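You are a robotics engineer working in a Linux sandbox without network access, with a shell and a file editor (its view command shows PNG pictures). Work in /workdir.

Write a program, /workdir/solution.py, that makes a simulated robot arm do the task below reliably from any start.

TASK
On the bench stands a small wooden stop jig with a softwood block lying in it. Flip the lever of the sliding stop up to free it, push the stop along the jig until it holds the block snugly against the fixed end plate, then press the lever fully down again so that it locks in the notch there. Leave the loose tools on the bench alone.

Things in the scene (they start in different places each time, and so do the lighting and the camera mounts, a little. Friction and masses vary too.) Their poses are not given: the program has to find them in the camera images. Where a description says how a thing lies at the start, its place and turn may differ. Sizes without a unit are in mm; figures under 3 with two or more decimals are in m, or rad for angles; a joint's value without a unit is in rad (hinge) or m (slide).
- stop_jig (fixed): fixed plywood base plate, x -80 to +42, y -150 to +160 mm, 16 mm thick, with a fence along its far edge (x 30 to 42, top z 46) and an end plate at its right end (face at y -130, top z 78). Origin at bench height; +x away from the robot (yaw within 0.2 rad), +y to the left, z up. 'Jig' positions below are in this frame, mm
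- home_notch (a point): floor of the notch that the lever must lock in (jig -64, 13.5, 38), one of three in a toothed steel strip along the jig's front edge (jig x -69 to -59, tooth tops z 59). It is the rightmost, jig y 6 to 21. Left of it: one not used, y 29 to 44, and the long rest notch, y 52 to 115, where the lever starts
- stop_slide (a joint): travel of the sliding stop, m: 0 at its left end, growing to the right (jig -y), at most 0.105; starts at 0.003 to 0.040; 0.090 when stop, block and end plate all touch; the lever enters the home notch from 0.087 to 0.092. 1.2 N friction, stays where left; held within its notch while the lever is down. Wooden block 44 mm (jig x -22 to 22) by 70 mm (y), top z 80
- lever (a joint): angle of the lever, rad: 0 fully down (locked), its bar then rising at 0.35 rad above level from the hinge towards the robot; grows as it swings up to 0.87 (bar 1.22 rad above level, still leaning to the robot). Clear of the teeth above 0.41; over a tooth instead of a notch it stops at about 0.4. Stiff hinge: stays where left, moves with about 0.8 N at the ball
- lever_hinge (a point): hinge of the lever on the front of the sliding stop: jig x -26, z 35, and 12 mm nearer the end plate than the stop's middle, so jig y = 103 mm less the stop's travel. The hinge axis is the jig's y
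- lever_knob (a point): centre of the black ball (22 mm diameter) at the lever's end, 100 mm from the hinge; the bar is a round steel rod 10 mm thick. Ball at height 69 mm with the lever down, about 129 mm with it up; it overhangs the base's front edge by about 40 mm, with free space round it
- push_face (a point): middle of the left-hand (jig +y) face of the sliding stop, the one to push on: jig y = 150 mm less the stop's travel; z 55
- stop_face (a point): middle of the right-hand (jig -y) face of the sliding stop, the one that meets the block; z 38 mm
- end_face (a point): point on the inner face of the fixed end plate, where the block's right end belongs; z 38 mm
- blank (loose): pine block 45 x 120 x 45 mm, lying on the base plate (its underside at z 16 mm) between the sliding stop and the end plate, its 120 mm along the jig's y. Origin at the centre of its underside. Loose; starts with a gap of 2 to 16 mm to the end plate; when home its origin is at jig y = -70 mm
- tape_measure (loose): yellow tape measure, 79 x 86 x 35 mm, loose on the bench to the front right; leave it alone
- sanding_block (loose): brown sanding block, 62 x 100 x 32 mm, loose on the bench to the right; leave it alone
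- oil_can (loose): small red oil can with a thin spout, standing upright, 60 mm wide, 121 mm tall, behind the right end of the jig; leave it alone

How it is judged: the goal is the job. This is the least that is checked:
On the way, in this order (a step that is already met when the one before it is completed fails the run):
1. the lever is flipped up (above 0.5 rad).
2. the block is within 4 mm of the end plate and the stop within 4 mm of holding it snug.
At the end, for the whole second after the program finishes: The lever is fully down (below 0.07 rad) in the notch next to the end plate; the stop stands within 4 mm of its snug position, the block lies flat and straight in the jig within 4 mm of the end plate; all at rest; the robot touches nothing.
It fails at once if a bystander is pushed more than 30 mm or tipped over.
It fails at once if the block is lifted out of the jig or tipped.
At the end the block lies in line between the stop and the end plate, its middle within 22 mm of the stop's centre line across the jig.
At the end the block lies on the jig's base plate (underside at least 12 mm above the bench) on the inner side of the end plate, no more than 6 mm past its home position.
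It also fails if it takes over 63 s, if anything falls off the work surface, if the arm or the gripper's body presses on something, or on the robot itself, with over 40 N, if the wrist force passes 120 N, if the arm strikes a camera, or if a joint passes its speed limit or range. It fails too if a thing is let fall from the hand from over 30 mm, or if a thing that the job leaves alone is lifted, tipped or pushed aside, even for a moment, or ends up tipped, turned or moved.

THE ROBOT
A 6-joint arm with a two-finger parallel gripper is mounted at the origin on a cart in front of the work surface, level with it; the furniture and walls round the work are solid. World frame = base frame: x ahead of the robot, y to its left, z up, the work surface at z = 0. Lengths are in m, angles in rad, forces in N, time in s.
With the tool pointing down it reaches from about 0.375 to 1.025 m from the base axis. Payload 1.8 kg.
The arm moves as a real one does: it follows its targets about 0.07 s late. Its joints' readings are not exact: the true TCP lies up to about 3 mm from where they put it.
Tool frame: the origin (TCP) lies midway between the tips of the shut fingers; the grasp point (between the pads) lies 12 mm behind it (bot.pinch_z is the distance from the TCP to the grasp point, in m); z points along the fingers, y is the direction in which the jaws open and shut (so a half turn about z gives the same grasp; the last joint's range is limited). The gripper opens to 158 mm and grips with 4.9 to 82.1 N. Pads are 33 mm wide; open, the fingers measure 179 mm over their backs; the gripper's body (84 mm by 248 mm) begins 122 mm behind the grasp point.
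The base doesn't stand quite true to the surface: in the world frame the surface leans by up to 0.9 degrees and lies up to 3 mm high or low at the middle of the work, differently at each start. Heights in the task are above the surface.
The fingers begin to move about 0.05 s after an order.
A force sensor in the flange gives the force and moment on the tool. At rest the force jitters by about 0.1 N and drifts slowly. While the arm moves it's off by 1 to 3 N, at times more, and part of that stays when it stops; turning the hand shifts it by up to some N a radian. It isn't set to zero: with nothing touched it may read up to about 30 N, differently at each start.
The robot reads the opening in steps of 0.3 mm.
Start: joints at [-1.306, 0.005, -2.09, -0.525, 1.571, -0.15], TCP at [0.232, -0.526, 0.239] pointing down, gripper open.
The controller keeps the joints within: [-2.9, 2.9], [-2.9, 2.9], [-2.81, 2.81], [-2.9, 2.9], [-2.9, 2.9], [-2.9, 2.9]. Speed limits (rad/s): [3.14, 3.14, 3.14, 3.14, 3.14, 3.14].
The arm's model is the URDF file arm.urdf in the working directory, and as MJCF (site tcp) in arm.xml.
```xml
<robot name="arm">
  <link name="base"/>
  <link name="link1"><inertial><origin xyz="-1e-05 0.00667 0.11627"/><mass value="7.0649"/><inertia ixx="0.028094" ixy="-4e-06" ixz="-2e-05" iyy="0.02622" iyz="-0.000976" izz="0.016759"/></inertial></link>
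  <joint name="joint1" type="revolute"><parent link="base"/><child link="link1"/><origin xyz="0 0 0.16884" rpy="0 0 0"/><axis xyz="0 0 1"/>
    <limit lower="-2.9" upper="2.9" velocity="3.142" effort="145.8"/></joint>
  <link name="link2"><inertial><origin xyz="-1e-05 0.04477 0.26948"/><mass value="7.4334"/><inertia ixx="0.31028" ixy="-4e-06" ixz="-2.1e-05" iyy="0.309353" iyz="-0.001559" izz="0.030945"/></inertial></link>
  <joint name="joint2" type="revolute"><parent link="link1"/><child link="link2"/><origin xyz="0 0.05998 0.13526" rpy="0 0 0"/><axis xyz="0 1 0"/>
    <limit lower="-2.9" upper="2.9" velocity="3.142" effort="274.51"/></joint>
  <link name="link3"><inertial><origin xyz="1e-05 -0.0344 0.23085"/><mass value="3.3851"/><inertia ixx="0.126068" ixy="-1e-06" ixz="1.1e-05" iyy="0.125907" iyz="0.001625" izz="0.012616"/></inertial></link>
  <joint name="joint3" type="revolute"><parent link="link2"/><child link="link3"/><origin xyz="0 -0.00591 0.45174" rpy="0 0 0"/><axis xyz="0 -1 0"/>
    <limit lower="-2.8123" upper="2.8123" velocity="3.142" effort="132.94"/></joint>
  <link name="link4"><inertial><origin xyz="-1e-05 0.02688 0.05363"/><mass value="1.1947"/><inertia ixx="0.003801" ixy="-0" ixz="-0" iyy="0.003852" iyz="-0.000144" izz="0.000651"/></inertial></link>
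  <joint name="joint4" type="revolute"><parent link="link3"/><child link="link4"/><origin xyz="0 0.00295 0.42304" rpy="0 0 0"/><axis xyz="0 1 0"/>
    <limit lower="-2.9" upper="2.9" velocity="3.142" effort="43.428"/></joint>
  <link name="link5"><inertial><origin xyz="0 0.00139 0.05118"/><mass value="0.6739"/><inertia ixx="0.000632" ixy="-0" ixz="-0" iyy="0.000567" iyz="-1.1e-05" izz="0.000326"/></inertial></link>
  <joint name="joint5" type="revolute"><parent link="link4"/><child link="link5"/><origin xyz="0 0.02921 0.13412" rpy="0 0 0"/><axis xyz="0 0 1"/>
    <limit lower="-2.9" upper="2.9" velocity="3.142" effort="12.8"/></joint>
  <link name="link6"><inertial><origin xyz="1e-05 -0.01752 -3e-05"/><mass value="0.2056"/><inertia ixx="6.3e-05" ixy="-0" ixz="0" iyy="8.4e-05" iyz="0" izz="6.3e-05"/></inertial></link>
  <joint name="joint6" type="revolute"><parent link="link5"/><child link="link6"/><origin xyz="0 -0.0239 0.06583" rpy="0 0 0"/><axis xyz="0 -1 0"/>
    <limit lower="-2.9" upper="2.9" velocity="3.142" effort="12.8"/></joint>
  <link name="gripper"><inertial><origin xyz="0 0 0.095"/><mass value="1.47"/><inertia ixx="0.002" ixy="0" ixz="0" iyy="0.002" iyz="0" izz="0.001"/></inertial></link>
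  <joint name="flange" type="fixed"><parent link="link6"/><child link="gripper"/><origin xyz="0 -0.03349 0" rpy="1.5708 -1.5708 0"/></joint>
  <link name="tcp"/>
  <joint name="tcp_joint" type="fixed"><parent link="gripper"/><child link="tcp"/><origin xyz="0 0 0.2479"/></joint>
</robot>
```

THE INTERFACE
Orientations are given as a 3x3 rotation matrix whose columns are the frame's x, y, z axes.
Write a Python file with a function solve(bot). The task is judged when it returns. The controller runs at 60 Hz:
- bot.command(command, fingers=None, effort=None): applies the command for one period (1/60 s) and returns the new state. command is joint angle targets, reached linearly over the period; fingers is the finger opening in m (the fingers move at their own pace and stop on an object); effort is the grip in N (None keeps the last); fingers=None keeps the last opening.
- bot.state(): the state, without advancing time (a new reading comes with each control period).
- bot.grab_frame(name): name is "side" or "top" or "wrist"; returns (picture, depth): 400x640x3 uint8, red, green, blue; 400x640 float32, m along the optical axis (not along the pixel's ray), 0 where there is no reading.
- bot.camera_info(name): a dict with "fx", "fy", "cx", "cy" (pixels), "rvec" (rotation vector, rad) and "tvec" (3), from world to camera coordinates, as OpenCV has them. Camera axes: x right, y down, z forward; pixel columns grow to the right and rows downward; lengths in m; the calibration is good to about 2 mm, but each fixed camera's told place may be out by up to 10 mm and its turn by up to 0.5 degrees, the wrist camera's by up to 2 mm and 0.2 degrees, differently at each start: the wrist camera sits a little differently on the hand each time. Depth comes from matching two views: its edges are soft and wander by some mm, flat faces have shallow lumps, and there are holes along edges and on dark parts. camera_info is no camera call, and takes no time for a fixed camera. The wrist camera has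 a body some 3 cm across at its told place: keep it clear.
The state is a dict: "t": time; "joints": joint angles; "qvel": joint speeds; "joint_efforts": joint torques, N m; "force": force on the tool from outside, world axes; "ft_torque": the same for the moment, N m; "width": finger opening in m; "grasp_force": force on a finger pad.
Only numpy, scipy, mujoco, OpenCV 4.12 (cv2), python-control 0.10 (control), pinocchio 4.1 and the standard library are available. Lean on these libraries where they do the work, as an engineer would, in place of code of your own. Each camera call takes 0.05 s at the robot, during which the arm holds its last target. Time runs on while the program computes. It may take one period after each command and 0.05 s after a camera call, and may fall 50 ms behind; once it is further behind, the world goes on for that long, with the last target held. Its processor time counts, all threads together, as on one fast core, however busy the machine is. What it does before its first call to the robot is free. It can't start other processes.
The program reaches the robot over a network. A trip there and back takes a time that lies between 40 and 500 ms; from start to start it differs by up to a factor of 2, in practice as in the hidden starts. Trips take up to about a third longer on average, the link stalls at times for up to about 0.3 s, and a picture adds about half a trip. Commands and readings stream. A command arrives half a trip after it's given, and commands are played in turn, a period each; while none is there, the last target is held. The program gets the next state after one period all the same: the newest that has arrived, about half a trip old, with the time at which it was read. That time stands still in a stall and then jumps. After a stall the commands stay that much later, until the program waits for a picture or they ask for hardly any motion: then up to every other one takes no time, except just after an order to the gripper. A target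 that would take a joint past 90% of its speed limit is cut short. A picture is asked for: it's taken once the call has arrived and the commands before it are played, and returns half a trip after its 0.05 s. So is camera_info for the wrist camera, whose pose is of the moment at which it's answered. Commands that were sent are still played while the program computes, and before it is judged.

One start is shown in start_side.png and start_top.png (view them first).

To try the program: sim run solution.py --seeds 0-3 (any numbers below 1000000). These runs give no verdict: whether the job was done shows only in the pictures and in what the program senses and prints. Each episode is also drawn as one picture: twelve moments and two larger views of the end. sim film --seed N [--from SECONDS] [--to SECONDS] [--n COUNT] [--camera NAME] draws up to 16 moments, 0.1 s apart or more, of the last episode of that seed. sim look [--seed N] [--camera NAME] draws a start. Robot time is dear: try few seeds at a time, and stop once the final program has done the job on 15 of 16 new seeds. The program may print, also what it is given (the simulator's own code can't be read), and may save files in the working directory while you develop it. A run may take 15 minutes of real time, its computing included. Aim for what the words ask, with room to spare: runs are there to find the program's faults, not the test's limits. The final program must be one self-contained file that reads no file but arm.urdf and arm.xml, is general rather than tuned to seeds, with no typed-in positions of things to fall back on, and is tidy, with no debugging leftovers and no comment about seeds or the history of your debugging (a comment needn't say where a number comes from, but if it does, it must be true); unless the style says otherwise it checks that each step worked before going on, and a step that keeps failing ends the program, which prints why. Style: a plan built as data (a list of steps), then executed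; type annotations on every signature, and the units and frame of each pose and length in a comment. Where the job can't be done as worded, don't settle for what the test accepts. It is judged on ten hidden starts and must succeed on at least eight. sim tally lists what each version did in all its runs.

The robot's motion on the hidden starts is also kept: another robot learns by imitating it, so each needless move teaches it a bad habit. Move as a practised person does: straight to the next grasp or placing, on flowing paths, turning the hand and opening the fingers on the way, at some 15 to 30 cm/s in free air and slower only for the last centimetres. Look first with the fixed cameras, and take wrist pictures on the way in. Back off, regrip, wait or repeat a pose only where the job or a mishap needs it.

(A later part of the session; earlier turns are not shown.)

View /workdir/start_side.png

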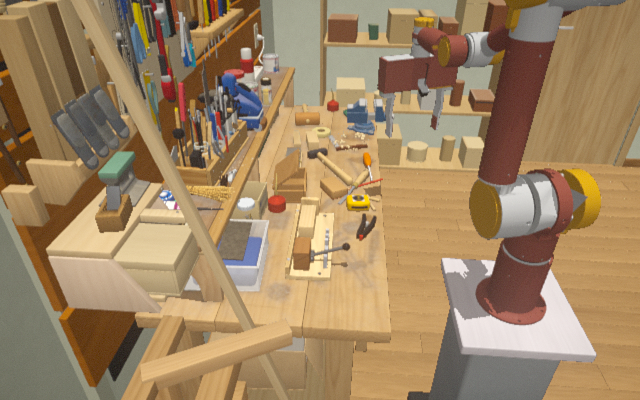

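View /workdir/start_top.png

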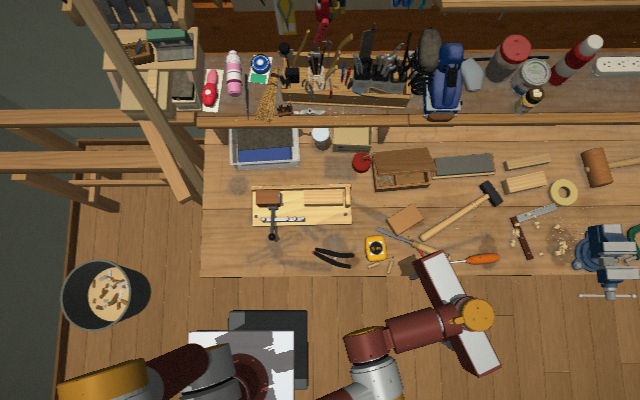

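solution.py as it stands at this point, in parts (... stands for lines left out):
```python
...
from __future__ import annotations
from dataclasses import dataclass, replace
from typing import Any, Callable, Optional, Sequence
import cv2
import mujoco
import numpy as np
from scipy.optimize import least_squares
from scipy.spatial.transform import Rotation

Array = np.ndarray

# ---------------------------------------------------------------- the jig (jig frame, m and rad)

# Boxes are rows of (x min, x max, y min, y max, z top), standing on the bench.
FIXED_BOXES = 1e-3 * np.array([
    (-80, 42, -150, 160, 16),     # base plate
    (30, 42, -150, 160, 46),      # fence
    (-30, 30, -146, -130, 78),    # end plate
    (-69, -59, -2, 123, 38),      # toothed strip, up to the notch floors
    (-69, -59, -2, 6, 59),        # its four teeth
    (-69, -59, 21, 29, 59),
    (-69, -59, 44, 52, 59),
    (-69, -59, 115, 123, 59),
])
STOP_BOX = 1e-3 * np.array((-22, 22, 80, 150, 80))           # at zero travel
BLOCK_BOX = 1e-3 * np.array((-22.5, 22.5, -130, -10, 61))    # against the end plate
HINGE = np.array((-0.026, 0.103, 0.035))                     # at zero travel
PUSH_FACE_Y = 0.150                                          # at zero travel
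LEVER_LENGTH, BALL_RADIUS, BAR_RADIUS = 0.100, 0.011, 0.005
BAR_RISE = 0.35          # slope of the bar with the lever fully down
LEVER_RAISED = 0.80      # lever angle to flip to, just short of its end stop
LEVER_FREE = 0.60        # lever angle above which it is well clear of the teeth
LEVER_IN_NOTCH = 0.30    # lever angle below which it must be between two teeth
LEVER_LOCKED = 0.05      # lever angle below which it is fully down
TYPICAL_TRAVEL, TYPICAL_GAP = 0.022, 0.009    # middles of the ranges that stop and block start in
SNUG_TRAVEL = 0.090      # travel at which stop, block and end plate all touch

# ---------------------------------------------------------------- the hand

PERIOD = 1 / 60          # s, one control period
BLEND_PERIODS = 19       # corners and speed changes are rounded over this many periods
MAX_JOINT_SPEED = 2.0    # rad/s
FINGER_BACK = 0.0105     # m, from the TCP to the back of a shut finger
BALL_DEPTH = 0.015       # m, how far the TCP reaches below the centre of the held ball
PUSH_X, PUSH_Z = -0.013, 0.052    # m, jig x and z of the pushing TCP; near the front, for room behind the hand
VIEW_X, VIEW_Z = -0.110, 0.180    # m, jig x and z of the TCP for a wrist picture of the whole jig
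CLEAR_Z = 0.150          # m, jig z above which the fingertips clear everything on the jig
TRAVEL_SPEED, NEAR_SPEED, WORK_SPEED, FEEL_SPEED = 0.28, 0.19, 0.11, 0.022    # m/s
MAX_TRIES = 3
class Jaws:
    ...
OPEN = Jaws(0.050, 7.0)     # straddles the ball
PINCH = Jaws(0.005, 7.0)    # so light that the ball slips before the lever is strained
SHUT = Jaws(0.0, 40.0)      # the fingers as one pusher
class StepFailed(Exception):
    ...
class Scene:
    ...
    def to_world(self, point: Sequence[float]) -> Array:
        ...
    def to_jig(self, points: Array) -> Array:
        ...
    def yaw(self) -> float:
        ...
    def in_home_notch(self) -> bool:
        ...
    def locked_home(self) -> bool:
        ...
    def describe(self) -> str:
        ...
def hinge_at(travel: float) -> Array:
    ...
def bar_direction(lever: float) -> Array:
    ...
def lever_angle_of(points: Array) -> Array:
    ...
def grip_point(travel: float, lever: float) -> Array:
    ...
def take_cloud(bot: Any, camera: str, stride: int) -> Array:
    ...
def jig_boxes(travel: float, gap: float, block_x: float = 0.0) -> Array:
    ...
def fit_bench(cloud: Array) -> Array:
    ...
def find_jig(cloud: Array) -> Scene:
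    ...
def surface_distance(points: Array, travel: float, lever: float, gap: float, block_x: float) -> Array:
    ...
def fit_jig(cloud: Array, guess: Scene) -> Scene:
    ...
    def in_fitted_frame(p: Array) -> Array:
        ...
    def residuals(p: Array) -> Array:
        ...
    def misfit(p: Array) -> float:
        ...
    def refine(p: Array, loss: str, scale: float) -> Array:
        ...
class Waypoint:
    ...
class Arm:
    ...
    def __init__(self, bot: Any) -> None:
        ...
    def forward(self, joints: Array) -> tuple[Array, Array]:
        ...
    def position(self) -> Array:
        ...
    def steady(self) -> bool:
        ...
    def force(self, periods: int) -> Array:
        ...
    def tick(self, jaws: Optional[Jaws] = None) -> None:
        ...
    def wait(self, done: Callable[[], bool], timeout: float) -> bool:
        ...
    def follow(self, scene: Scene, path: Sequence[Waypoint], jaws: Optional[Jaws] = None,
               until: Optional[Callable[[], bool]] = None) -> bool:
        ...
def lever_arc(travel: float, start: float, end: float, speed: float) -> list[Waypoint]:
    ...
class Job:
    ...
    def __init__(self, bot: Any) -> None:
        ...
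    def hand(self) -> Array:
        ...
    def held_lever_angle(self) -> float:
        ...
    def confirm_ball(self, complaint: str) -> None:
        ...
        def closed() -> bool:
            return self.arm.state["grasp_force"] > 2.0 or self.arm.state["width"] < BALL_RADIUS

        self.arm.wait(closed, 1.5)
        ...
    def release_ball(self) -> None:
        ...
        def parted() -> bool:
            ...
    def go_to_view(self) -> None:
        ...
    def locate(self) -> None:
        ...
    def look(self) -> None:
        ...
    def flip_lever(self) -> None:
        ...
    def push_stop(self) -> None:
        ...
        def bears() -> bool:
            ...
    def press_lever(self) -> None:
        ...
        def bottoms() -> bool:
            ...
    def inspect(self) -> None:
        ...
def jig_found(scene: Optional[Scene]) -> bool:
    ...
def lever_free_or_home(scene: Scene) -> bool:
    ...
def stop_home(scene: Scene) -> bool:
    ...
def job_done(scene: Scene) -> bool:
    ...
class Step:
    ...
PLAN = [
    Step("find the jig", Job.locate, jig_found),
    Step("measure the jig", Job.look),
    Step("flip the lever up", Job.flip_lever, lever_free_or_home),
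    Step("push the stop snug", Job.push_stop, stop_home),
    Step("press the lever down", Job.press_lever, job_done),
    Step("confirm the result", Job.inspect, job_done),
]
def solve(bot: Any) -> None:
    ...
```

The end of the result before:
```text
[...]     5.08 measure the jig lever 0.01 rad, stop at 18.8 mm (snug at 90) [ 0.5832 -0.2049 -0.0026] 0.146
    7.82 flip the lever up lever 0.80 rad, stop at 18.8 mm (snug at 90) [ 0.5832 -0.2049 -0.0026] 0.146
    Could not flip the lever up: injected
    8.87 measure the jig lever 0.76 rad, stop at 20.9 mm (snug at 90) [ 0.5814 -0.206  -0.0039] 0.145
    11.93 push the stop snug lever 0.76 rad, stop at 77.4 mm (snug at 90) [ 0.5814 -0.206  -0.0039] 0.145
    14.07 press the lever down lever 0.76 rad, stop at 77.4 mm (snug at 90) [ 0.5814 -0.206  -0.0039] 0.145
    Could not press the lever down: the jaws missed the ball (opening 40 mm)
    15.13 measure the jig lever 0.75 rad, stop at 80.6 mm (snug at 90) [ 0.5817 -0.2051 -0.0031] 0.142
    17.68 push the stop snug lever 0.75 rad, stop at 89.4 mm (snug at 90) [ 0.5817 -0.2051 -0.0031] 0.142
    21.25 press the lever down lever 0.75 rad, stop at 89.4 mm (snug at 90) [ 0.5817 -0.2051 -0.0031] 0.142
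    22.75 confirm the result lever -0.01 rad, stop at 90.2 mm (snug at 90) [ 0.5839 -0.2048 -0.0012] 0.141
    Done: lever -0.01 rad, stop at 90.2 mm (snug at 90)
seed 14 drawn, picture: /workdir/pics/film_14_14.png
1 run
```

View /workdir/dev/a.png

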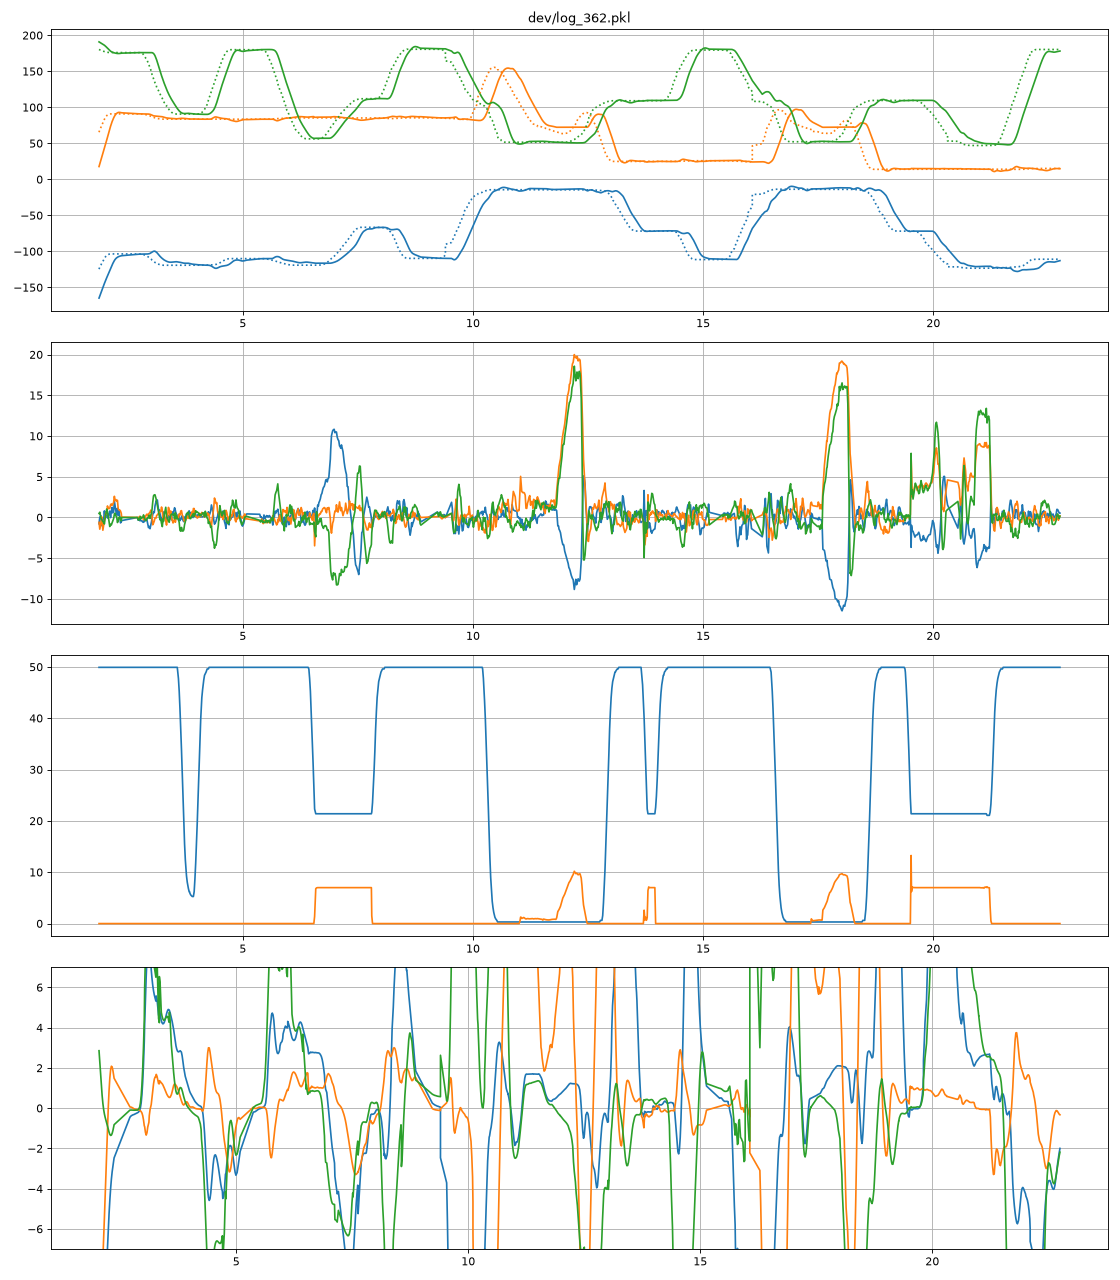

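```bash
cd /workdir; python - <<'E'
s=open('solution.py').read()
a='''            return self.arm.state["grasp_force"] > 2.0 or self.arm.state["width"] < BALL_RADIUS

        self.arm.wait(closed, 1.5)'''
assert a in s
s=s.replace(a,'''            opening, pressing = self.arm.state["width"], self.arm.state["grasp_force"] > 2.0    # m, bool
            return opening < (2 * BALL_RADIUS + 0.004 if pressing else BALL_RADIUS)

        self.arm.wait(closed, 1.2)''')
s=s.replace("BALL_RADIUS, BAR_RADIUS = 0.100, 0.011, 0.005\n","BALL_RADIUS, BAR_RADIUS = 0.100, 0.011, 0.005    # m\n")
for n in ("at zero travel","against the end plate"): s=s.replace("# "+n,"# m, "+n)
s=s.replace("# slope of the bar","# rad, slope of the bar").replace("# lever angle","# rad, lever angle").replace("# middles of","# m, middles of").replace("# travel at which","# m, travel at which")
s=s.replace("z top), standing on the bench.","z top) in m, standing on the bench.")
open('solution.py','w').write(s)
E
sed -n 1,250p solution.py; python -m pyflakes solution.py; awk 'length>120' solution.py
```

```text
"""Free the sliding stop of a stop jig, push it snug against the block and lock it again.

Units are m, rad, N and s throughout. Two frames are used:
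  world  the robot's base frame: x ahead, y to the left, z up;
  jig    origin at bench height, x away from the robot, y to the left, z normal to the bench.
The hand always points down, and at the jig its jaws open along the jig's y.
"""
from __future__ import annotations

from dataclasses import dataclass, replace
from typing import Any, Callable, Optional, Sequence

import cv2
import mujoco
import numpy as np
from scipy.optimize import least_squares
from scipy.spatial.transform import Rotation

Array = np.ndarray

# ---------------------------------------------------------------- the jig (jig frame, m and rad)

# Boxes are rows of (x min, x max, y min, y max, z top) in m, standing on the bench.
FIXED_BOXES = 1e-3 * np.array([
    (-80, 42, -150, 160, 16),     # base plate
    (30, 42, -150, 160, 46),      # fence
    (-30, 30, -146, -130, 78),    # end plate
    (-69, -59, -2, 123, 38),      # toothed strip, up to the notch floors
    (-69, -59, -2, 6, 59),        # its four teeth
    (-69, -59, 21, 29, 59),
    (-69, -59, 44, 52, 59),
    (-69, -59, 115, 123, 59),
])
STOP_BOX = 1e-3 * np.array((-22, 22, 80, 150, 80))           # m, at zero travel
BLOCK_BOX = 1e-3 * np.array((-22.5, 22.5, -130, -10, 61))    # m, against the end plate
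HINGE = np.array((-0.026, 0.103, 0.035))                     # m, at zero travel
PUSH_FACE_Y = 0.150                                          # m, at zero travel
LEVER_LENGTH, BALL_RADIUS, BAR_RADIUS = 0.100, 0.011, 0.005    # m
BAR_RISE = 0.35          # rad, slope of the bar with the lever fully down
LEVER_RAISED = 0.80      # rad, lever angle to flip to, just short of its end stop
LEVER_FREE = 0.60        # rad, lever angle above which it is well clear of the teeth
LEVER_IN_NOTCH = 0.30    # rad, lever angle below which it must be between two teeth
LEVER_LOCKED = 0.05      # rad, lever angle below which it is fully down
TYPICAL_TRAVEL, TYPICAL_GAP = 0.022, 0.009    # m, middles of the ranges that stop and block start in
SNUG_TRAVEL = 0.090      # m, travel at which stop, block and end plate all touch

# ---------------------------------------------------------------- the hand

PERIOD = 1 / 60          # s, one control period
BLEND_PERIODS = 19       # corners and speed changes are rounded over this many periods
MAX_JOINT_SPEED = 2.0    # rad/s
FINGER_BACK = 0.0105     # m, from the TCP to the back of a shut finger
BALL_DEPTH = 0.015       # m, how far the TCP reaches below the centre of the held ball
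PUSH_X, PUSH_Z = -0.013, 0.052    # m, jig x and z of the pushing TCP; near the front, for room behind the hand
VIEW_X, VIEW_Z = -0.110, 0.180    # m, jig x and z of the TCP for a wrist picture of the whole jig
CLEAR_Z = 0.150          # m, jig z above which the fingertips clear everything on the jig
TRAVEL_SPEED, NEAR_SPEED, WORK_SPEED, FEEL_SPEED = 0.28, 0.19, 0.11, 0.022    # m/s
MAX_TRIES = 3


@dataclass(frozen=True)
class Jaws:
    """An order to the gripper."""
    opening: float     # m
    effort: float      # N


OPEN = Jaws(0.050, 7.0)     # straddles the ball
PINCH = Jaws(0.005, 7.0)    # so light that the ball slips before the lever is strained
SHUT = Jaws(0.0, 40.0)      # the fingers as one pusher


class StepFailed(Exception):
    """A step did not have its effect; the message says what was sensed."""


@dataclass(frozen=True)
class Scene:
    """The jig's pose and the state of its moving parts."""
    origin: Array      # m, the jig's origin in the world frame
    axes: Array        # 3x3, columns are the jig's axes in the world frame
    travel: float      # m, of the stop along jig -y
    lever: float       # rad, 0 fully down

    def to_world(self, point: Sequence[float]) -> Array:
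        """A point in the jig frame (m), in the world frame (m)."""
        return self.origin + self.axes @ np.asarray(point)

    def to_jig(self, points: Array) -> Array:
        """Points in the world frame (m), in the jig frame (m)."""
        return (points - self.origin) @ self.axes

    @property
    def yaw(self) -> float:
        """Heading of the jig's x axis about world z, rad."""
        return float(np.arctan2(self.axes[1, 0], self.axes[0, 0]))

    @property
    def in_home_notch(self) -> bool:
        """Whether the stop is snug with its lever at least part of the way into the home notch."""
        return self.lever < LEVER_IN_NOTCH and abs(self.travel - SNUG_TRAVEL) < 0.004

    @property
    def locked_home(self) -> bool:
        """Whether the lever is fully down in the home notch."""
        return self.in_home_notch and self.lever < LEVER_LOCKED

    def describe(self) -> str:
        return f"lever {self.lever:.2f} rad, stop at {self.travel * 1e3:.1f} mm (snug at {SNUG_TRAVEL * 1e3:.0f})"


def hinge_at(travel: float) -> Array:
    """The lever's hinge (m, jig frame) at a travel of the stop (m)."""
    return HINGE - (0.0, travel, 0.0)


def bar_direction(lever: float) -> Array:
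    """Unit vector from hinge to ball (jig frame) at a lever angle (rad)."""
    return np.array((-np.cos(BAR_RISE + lever), 0.0, np.sin(BAR_RISE + lever)))


def lever_angle_of(points: Array) -> Array:
    """The lever angles (rad) at which the bar points at the given points (m, jig frame)."""
    return np.arctan2(points[..., 2] - HINGE[2], HINGE[0] - points[..., 0]) - BAR_RISE


def grip_point(travel: float, lever: float) -> Array:
    """The TCP (m, jig frame) that holds the ball at a travel (m) and lever angle (rad)."""
    return hinge_at(travel) + LEVER_LENGTH * bar_direction(lever) - (0.0, 0.0, BALL_DEPTH)


# ---------------------------------------------------------------- perception

def take_cloud(bot: Any, camera: str, stride: int) -> Array:
    """Every stride-th depth pixel of a camera, as points (m, world frame)."""
    _, depth = bot.grab_frame(camera)
    info = bot.camera_info(camera)
    rows, cols = np.mgrid[:depth.shape[0]:stride, :depth.shape[1]:stride]
    z = depth[::stride, ::stride]
    points = np.dstack(((cols - info["cx"]) / info["fx"] * z, (rows - info["cy"]) / info["fy"] * z, z))
    return (points[z > 0] - np.asarray(info["tvec"])) @ Rotation.from_rotvec(info["rvec"]).as_matrix()


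def jig_boxes(travel: float, gap: float, block_x: float = 0.0) -> Array:
    """All boxes of the jig for a stop travel, block gap and block offset across the jig (m, jig frame)."""
    return np.vstack((FIXED_BOXES, STOP_BOX - (0, 0, travel, travel, 0), BLOCK_BOX + (block_x, block_x, gap, gap, 0)))


def fit_bench(cloud: Array) -> Array:
    """The bench as z = a x + b y + c (m, world frame); returns (a, b, c)."""
    near = cloud[np.abs(cloud[:, 2]) < 0.04][::5]
    if len(near) < 200:
        raise StepFailed("the bench is not in view")
    design = np.column_stack((near[:, :2], np.ones(len(near))))
    plane = np.array((0.0, 0.0, np.median(near[:, 2])))
    for tolerance in (0.015, 0.008, 0.005, 0.004):
        inliers = np.abs(design @ plane - near[:, 2]) < tolerance
        plane = np.linalg.lstsq(design[inliers], near[inliers, 2], rcond=None)[0]
    return plane


def find_jig(cloud: Array) -> Scene:
    """Find the jig roughly, by matching its relief over a height map of a cloud (m, world frame)."""
    cell, corner, shape = 0.004, np.array((0.25, -0.70)), (160, 350)    # the map: m, world x-y, cells
    index = np.floor((cloud[:, :2] - corner) / cell).astype(int)
    inside = np.all((index >= 0) & (index < shape), axis=1)
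    cloud, flat = cloud[inside], np.ravel_multi_index(index[inside].T, shape)
    plane = fit_bench(cloud)
    heights = np.clip(cloud[:, 2] - cloud[:, :2] @ plane[:2] - plane[2], -0.01, 0.10)
    total, count = (cv2.GaussianBlur(np.bincount(flat, w, np.prod(shape)).reshape(shape).astype(np.float32), (0, 0), 0.8)
                    for w in (heights, None))
    height_map = total / (count + 1e-3)

    offset = np.array((36, 48))    # cells from the template's corner to the jig's origin
    dx, dy = np.mgrid[-offset[0]:22, -offset[1]:49] * cell    # m, world axes, from the jig's origin
    matches = []
    for yaw in np.linspace(-0.24, 0.24, 13):
        x, y = np.cos(yaw) * dx + np.sin(yaw) * dy, np.cos(yaw) * dy - np.sin(yaw) * dx    # m, jig frame
        relief = np.max([((x > x0) & (x < x1) & (y > y0) & (y < y1)) * top
                         for x0, x1, y0, y1, top in jig_boxes(TYPICAL_TRAVEL, TYPICAL_GAP)], axis=0)
        mask = ((x > -0.100) & (x < 0.052) & (y > -0.160) & (y < 0.175)).astype(np.float32)
        template = cv2.GaussianBlur(relief.astype(np.float32), (0, 0), 1.0)
        error, _, (col, row), _ = cv2.minMaxLoc(cv2.matchTemplate(height_map, template, cv2.TM_SQDIFF, mask=mask))
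        matches.append((np.sqrt(error / mask.sum()), yaw, row, col))
    rms, yaw, row, col = min(matches)
    if rms > 0.018:
        raise StepFailed(f"nothing on the bench has the jig's shape (best match {rms * 1e3:.0f} mm rms)")
    xy = corner + (offset + (row, col) + 0.5) * cell    # m, world frame
    origin = np.append(xy, xy @ plane[:2] + plane[2])
    return Scene(origin, Rotation.from_euler("z", yaw).as_matrix(), TYPICAL_TRAVEL, 0.0)


def surface_distance(points: Array, travel: float, lever: float, gap: float, block_x: float) -> Array:
    """Signed distances (m) of points (m, jig frame) from the model of bench, jig, block and lever."""
    x, y, z = points.T
    x0, x1, y0, y1, top = jig_boxes(travel, gap, block_x).T[:, :, None]
    beyond = np.maximum(x0 - x, x - x1), np.maximum(y0 - y, y - y1), z - top
    outside = np.sqrt(sum(np.maximum(b, 0.0) ** 2 for b in beyond))
    boxes = outside + np.minimum(np.maximum(np.maximum(beyond[0], beyond[1]), beyond[2]), 0.0)
    from_hinge, direction = points - hinge_at(travel), bar_direction(lever)
    along = np.clip(from_hinge @ direction, 0.0, LEVER_LENGTH)
    bar = np.linalg.norm(from_hinge - along[:, None] * direction, axis=1) - BAR_RADIUS
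    ball = np.linalg.norm(from_hinge - LEVER_LENGTH * direction, axis=1) - BALL_RADIUS
    return np.min((z, boxes.min(axis=0), bar, ball), axis=0)


def fit_jig(cloud: Array, guess: Scene) -> Scene:
    """Measure the jig's pose, stop, lever and block from a close cloud (m, world frame)."""
    points = guess.to_jig(cloud)    # m, in the guessed jig frame, as are all lengths below
    points = points[np.all((points > (-0.145, -0.175, -0.025)) & (points < (0.055, 0.190, 0.150)), axis=1)]
    if len(points) < 2000:
        raise StepFailed("the jig is not in the wrist camera's view")
    level = np.percentile(points[points[:, 0] < -0.095, 2], 40)    # m, jig z at which the bench appears
    x, y, z = (points - (0.0, 0.0, level)).T

    stop_top = (np.abs(x) < 0.020) & (y > -0.060) & (np.abs(z - STOP_BOX[4]) < 0.007)
    if stop_top.sum() < 40:
        raise StepFailed("the stop is not to be seen")
    travel = STOP_BOX[2:4].mean() - np.median(y[stop_top])
    reach = np.hypot(x - HINGE[0], z - HINGE[2])
    on_lever = (np.abs(y - hinge_at(travel)[1]) < 0.015) & (x < -0.040) & (z > 0.050) & (np.abs(reach - 0.090) < 0.025)
    if on_lever.sum() < 10:
        raise StepFailed("the lever is not to be seen")
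    lever = np.median(lever_angle_of(np.column_stack((x, y, z))[on_lever])) - BAR_RADIUS / LEVER_LENGTH
    keep_one_in = np.where(on_lever, 1, np.where(z > 0.025, 5, 13))
    points = points[np.arange(len(points)) % keep_one_in == 0]

    def in_fitted_frame(p: Array) -> Array:
        """The points (m) in the jig frame that is shifted by p[:3] (m) and turned by p[3:6] (rad) from the guess."""
        return (points - p[:3]) @ Rotation.from_rotvec(p[3:6]).as_matrix()

    def residuals(p: Array) -> Array:
        """Distances (m) from the model, for that frame and p[6:] = travel, lever, gap and block offset."""
        return surface_distance(in_fitted_frame(p), *p[6:])

    def misfit(p: Array) -> float:
        """Mean distance (m) from the model, with outliers capped."""
        return float(np.minimum(np.abs(residuals(p)), 0.005).mean())

    def refine(p: Array, loss: str, scale: float) -> Array:
        """The robust least-squares fit from p, for a scipy loss and its scale (m)."""
        return least_squares(residuals, p, loss=loss, f_scale=scale, ftol=2e-3, max_nfev=12,
                             x_scale=(1, 1, 1, 8, 8, 8, 1, 10, 1, 1)).x

    p = refine(np.array((0, 0, level, 0, 0, 0, travel, lever, TYPICAL_GAP, 0)), "soft_l1", 0.003)
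    # Along the jig the fit has false minima: try sliding the jig under the stop, with or without the block.
    slides = np.array(((0, 1, 0, 0, 0, 0, 1, 0, 0, 0), (0, 1, 0, 0, 0, 0, 1, 0, -1, 0)))
    p = min((p + shift * slide for slide in slides for shift in np.linspace(-0.028, 0.028, 15)), key=misfit)
    p = refine(p, "cauchy", 0.0015)
    share = np.mean(np.abs(residuals(p)) < 0.003)
    total, count = (cv2.GaussianBlur(np.bincount(flat, w, np.prod(shape)).reshape(shape).astype(np.float32), (0, 0), 0.8)
```

```bash
cd /workdir; python - <<'E'
s=open('solution.py').read()
a=s.index("    total, count = (cv2");b=s.index("    height_map = total")
s=s[:a]+'''    sums = (np.bincount(flat, w, np.prod(shape)).reshape(shape).astype(np.float32) for w in (heights, None))
    total, count = (cv2.GaussianBlur(cells, (0, 0), 0.8) for cells in sums)
'''+s[b:]
open('solution.py','w').write(s)
E
sim run solution.py --seeds 100-107
```

```text
seed 100: ran (13.62 s, 0.15 s of it while the program computed)
  peaks (forces smoothed over 0.04 s; joint_speed as a share of its limit): {'wrist_N': 15.59, 'joint_speed': 0.23}
  printed:
    Done: lever -0.01 rad, stop at 91.2 mm (snug at 90)
seed 101: ran (13.72 s, 0.11 s of it while the program computed)
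  peaks (forces smoothed over 0.04 s; joint_speed as a share of its limit): {'wrist_N': 22.77, 'joint_speed': 0.22}
  printed:
    Done: lever -0.01 rad, stop at 89.2 mm (snug at 90)
seed 102: ran (14.14 s, 0.18 s of it while the program computed)
  peaks (forces smoothed over 0.04 s; joint_speed as a share of its limit): {'wrist_N': 18.18, 'joint_speed': 0.21}
  printed:
    Done: lever -0.01 rad, stop at 90.8 mm (snug at 90)
seed 103: ran (13.87 s, 0.15 s of it while the program computed)
  peaks (forces smoothed over 0.04 s; joint_speed as a share of its limit): {'wrist_N': 30.21, 'joint_speed': 0.23}
  printed:
    Done: lever -0.01 rad, stop at 89.5 mm (snug at 90)
seed 104: ran (13.47 s, 0.17 s of it while the program computed)
  peaks (forces smoothed over 0.04 s; joint_speed as a share of its limit): {'wrist_N': 18.17, 'joint_speed': 0.28}
  printed:
    Done: lever -0.01 rad, stop at 89.7 mm (snug at 90)
seed 105: ran (13.22 s, 0.14 s of it while the program computed)
  peaks (forces smoothed over 0.04 s; joint_speed as a share of its limit): {'wrist_N': 19.46, 'joint_speed': 0.26}
  printed:
    Done: lever -0.01 rad, stop at 89.4 mm (snug at 90)
seed 106: ran (14.64 s, 0.21 s of it while the program computed)
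  peaks (forces smoothed over 0.04 s; joint_speed as a share of its limit): {'wrist_N': 22.45, 'joint_speed': 0.21}
  printed:
    Done: lever -0.01 rad, stop at 90.8 mm (snug at 90)
seed 107: ran (13.88 s, 0.17 s of it while the program computed)
  peaks (forces smoothed over 0.04 s; joint_speed as a share of its limit): {'wrist_N': 25.21, 'joint_speed': 0.24}
  printed:
    Done: lever -0.01 rad, stop at 89.7 mm (snug at 90)
seed 100 drawn, picture: /workdir/pics/film_22_100.png
seed 101 drawn, picture: /workdir/pics/film_22_101.png
seed 102 drawn, picture: /workdir/pics/film_22_102.png
seed 103 drawn, picture: /workdir/pics/film_22_103.png
seed 104 drawn, picture: /workdir/pics/film_22_104.png
seed 105 drawn, picture: /workdir/pics/film_22_105.png
seed 106 drawn, picture: /workdir/pics/film_22_106.png
seed 107 drawn, picture: /workdir/pics/film_22_107.png
8 run
```

```bash
cd /workdir; sim run solution.py --seeds 108-115 | grep -v drawn; python - <<'E'
import cv2,glob,numpy as np
for name,sl in (('a',np.s_[675:960,60:600]),('b',np.s_[810:1010,740:1120])):
    t=[cv2.putText(cv2.resize(cv2.imread(glob.glob('pics/film_*_%d.png'%s)[0])[sl],(486,256)),str(s),(5,250),0,.7,(255,255,255),2) for s in range(100,116)]
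    cv2.imwrite('dev/%s.png'%name,np.vstack([np.hstack(t[i:i+4]) for i in range(0,16,4)]))
E
sim tally
```

View /workdir/dev/a.png

View /workdir/dev/b.png

```text
seed 108: ran (14.14 s, 0.12 s of it while the program computed)
  peaks (forces smoothed over 0.04 s; joint_speed as a share of its limit): {'wrist_N': 19.37, 'joint_speed': 0.26}
  printed:
    Done: lever -0.01 rad, stop at 90.6 mm (snug at 90)
seed 109: ran (14.11 s, 0.12 s of it while the program computed)
  peaks (forces smoothed over 0.04 s; joint_speed as a share of its limit): {'wrist_N': 16.79, 'joint_speed': 0.26}
  printed:
    Done: lever -0.01 rad, stop at 91.5 mm (snug at 90)
seed 110: ran (13.97 s, 0.11 s of it while the program computed)
  peaks (forces smoothed over 0.04 s; joint_speed as a share of its limit): {'wrist_N': 18.59, 'joint_speed': 0.25}
  printed:
    Done: lever -0.01 rad, stop at 90.5 mm (snug at 90)
seed 111: ran (13.77 s, 0.11 s of it while the program computed)
  peaks (forces smoothed over 0.04 s; joint_speed as a share of its limit): {'wrist_N': 20.04, 'joint_speed': 0.24}
  printed:
    Done: lever -0.01 rad, stop at 90.1 mm (snug at 90)
seed 112: ran (13.99 s, 0.12 s of it while the program computed)
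  peaks (forces smoothed over 0.04 s; joint_speed as a share of its limit): {'wrist_N': 25.91, 'joint_speed': 0.25}
  printed:
    Done: lever -0.01 rad, stop at 90.8 mm (snug at 90)
seed 113: ran (13.59 s, 0.06 s of it while the program computed)
  peaks (forces smoothed over 0.04 s; joint_speed as a share of its limit): {'wrist_N': 18.26, 'joint_speed': 0.24}
  printed:
    Done: lever -0.01 rad, stop at 89.3 mm (snug at 90)
seed 114: ran (13.2 s, 0.1 s of it while the program computed)
  peaks (forces smoothed over 0.04 s; joint_speed as a share of its limit): {'wrist_N': 16.63, 'joint_speed': 0.25}
  printed:
    Done: lever -0.01 rad, stop at 91.0 mm (snug at 90)
seed 115: ran (14.52 s, 0.11 s of it while the program computed)
  peaks (forces smoothed over 0.04 s; joint_speed as a share of its limit): {'wrist_N': 18.15, 'joint_speed': 0.26}
  printed:
    Done: lever -0.01 rad, stop at 89.7 mm (snug at 90)
8 run
version 1, cap.py: 4 runs, on seeds 0-3; peak wrist force 1 N, highest fall 0 mm, largest shift of a thing to be left alone 0 mm
version 2, cap.py: 3 runs, on seeds 1-3; peak wrist force 5 N, highest fall 0 mm, largest shift of a thing to be left alone 0 mm
version 3, trial.py: 2 runs, on seeds 1-2; peak wrist force 19 N, highest fall 0 mm, largest shift of a thing to be left alone 0 mm
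version 4, trial.py: 4 runs, on seeds 10-13; peak wrist force 23 N, highest fall 0 mm, largest shift of a thing to be left alone 0 mm
version 5, trial.py: 1 runs, on seeds 14; peak wrist force 27 N, highest fall 0 mm, largest shift of a thing to be left alone 0 mm
version 6, solution.py as it stands: 16 runs, on seeds 100-115; peak wrist force 30 N, highest fall 0 mm, largest shift of a thing to be left alone 0 mm
```

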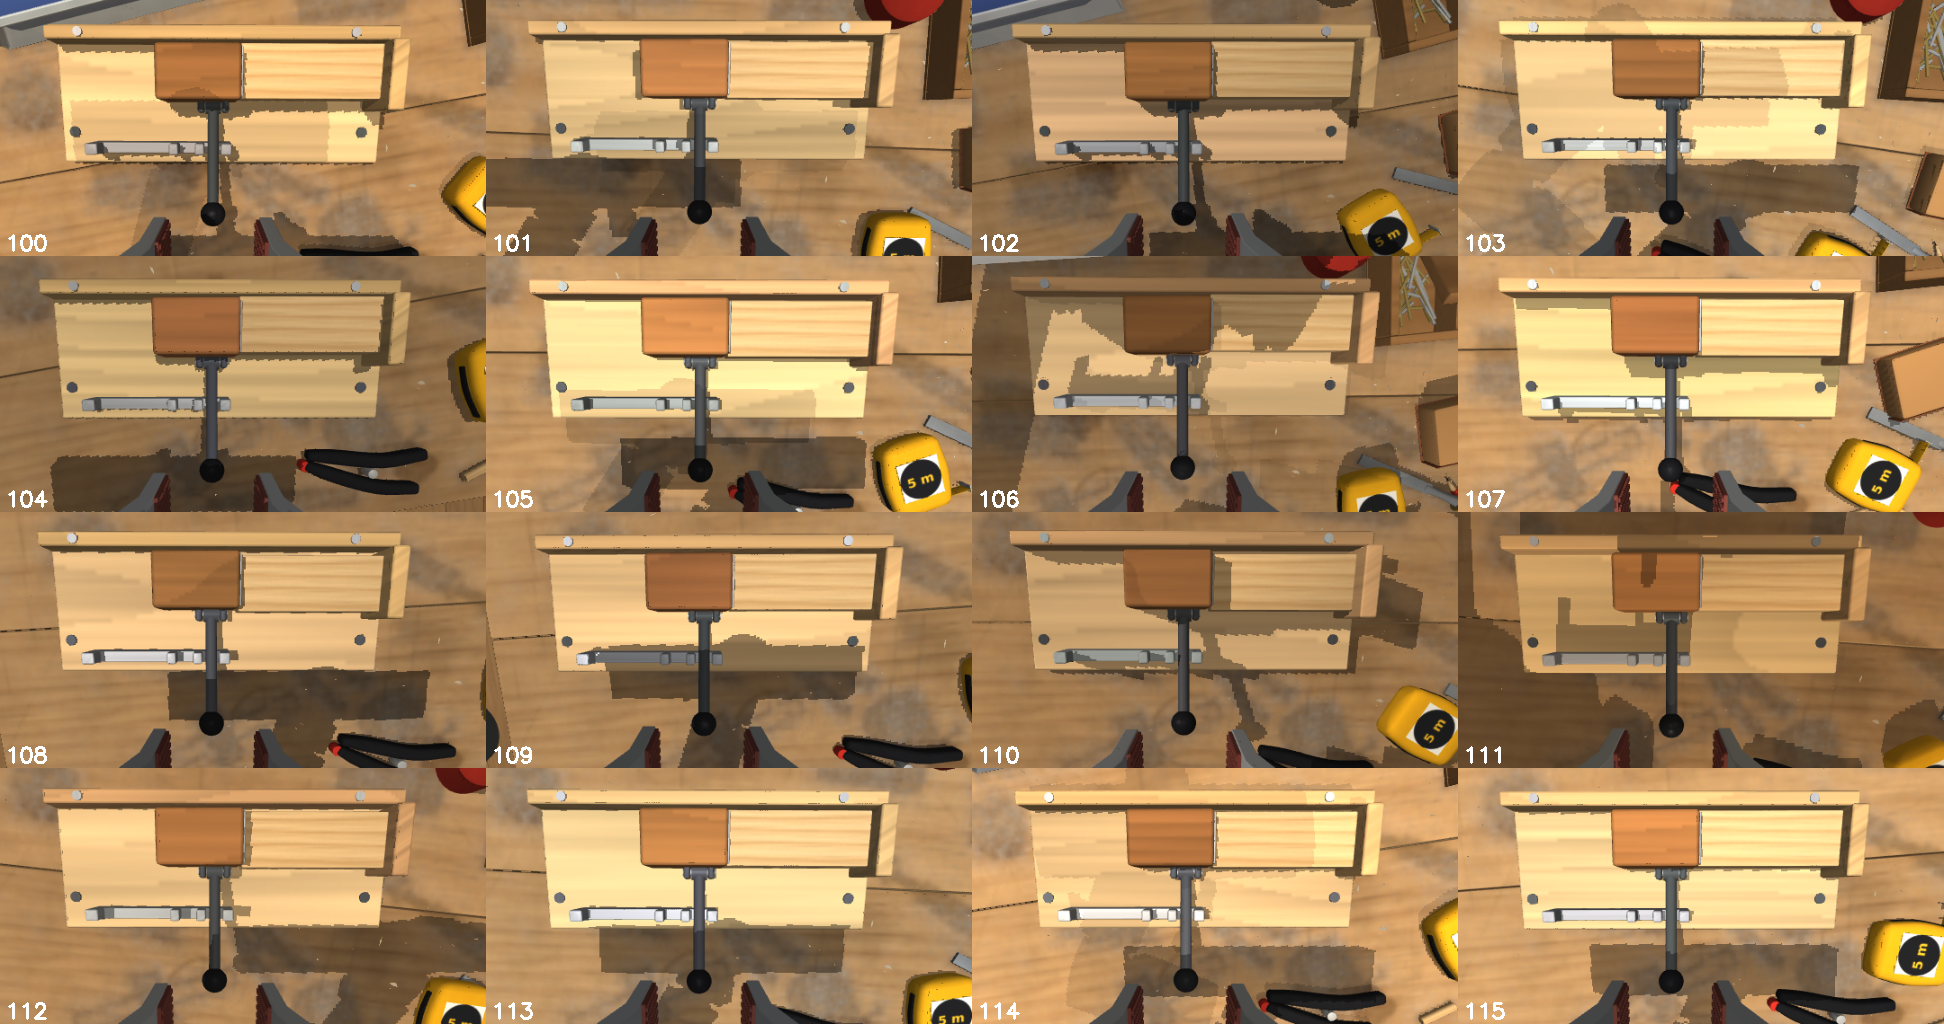

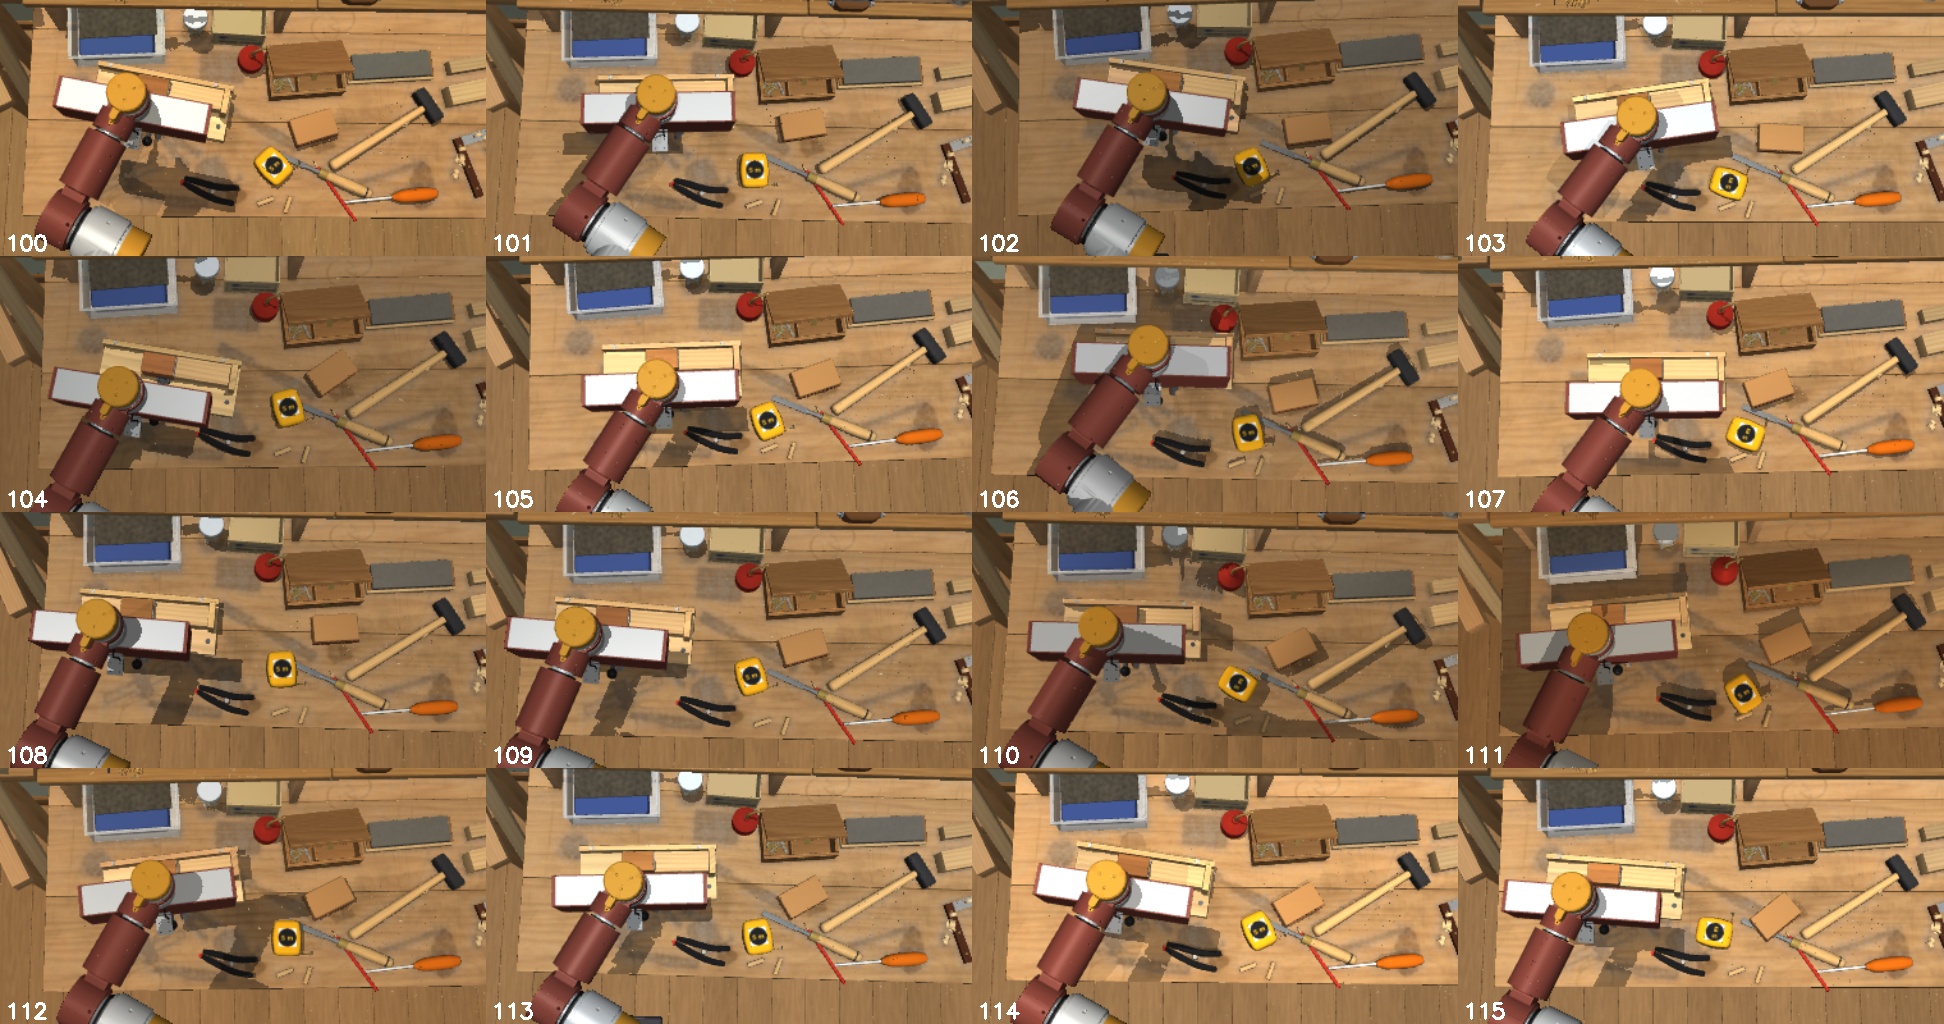

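```bash
cd /workdir; rm -rf cap.py trial.py dev __pycache__; ls; sim tally | tail -1
```

```text
arm.urdf
arm.xml
pics
solution.py
start_side.png
start_top.png
version 6, solution.py as it stands: 16 runs, on seeds 100-115; peak wrist force 30 N, highest fall 0 mm, largest shift of a thing to be left alone 0 mm
```

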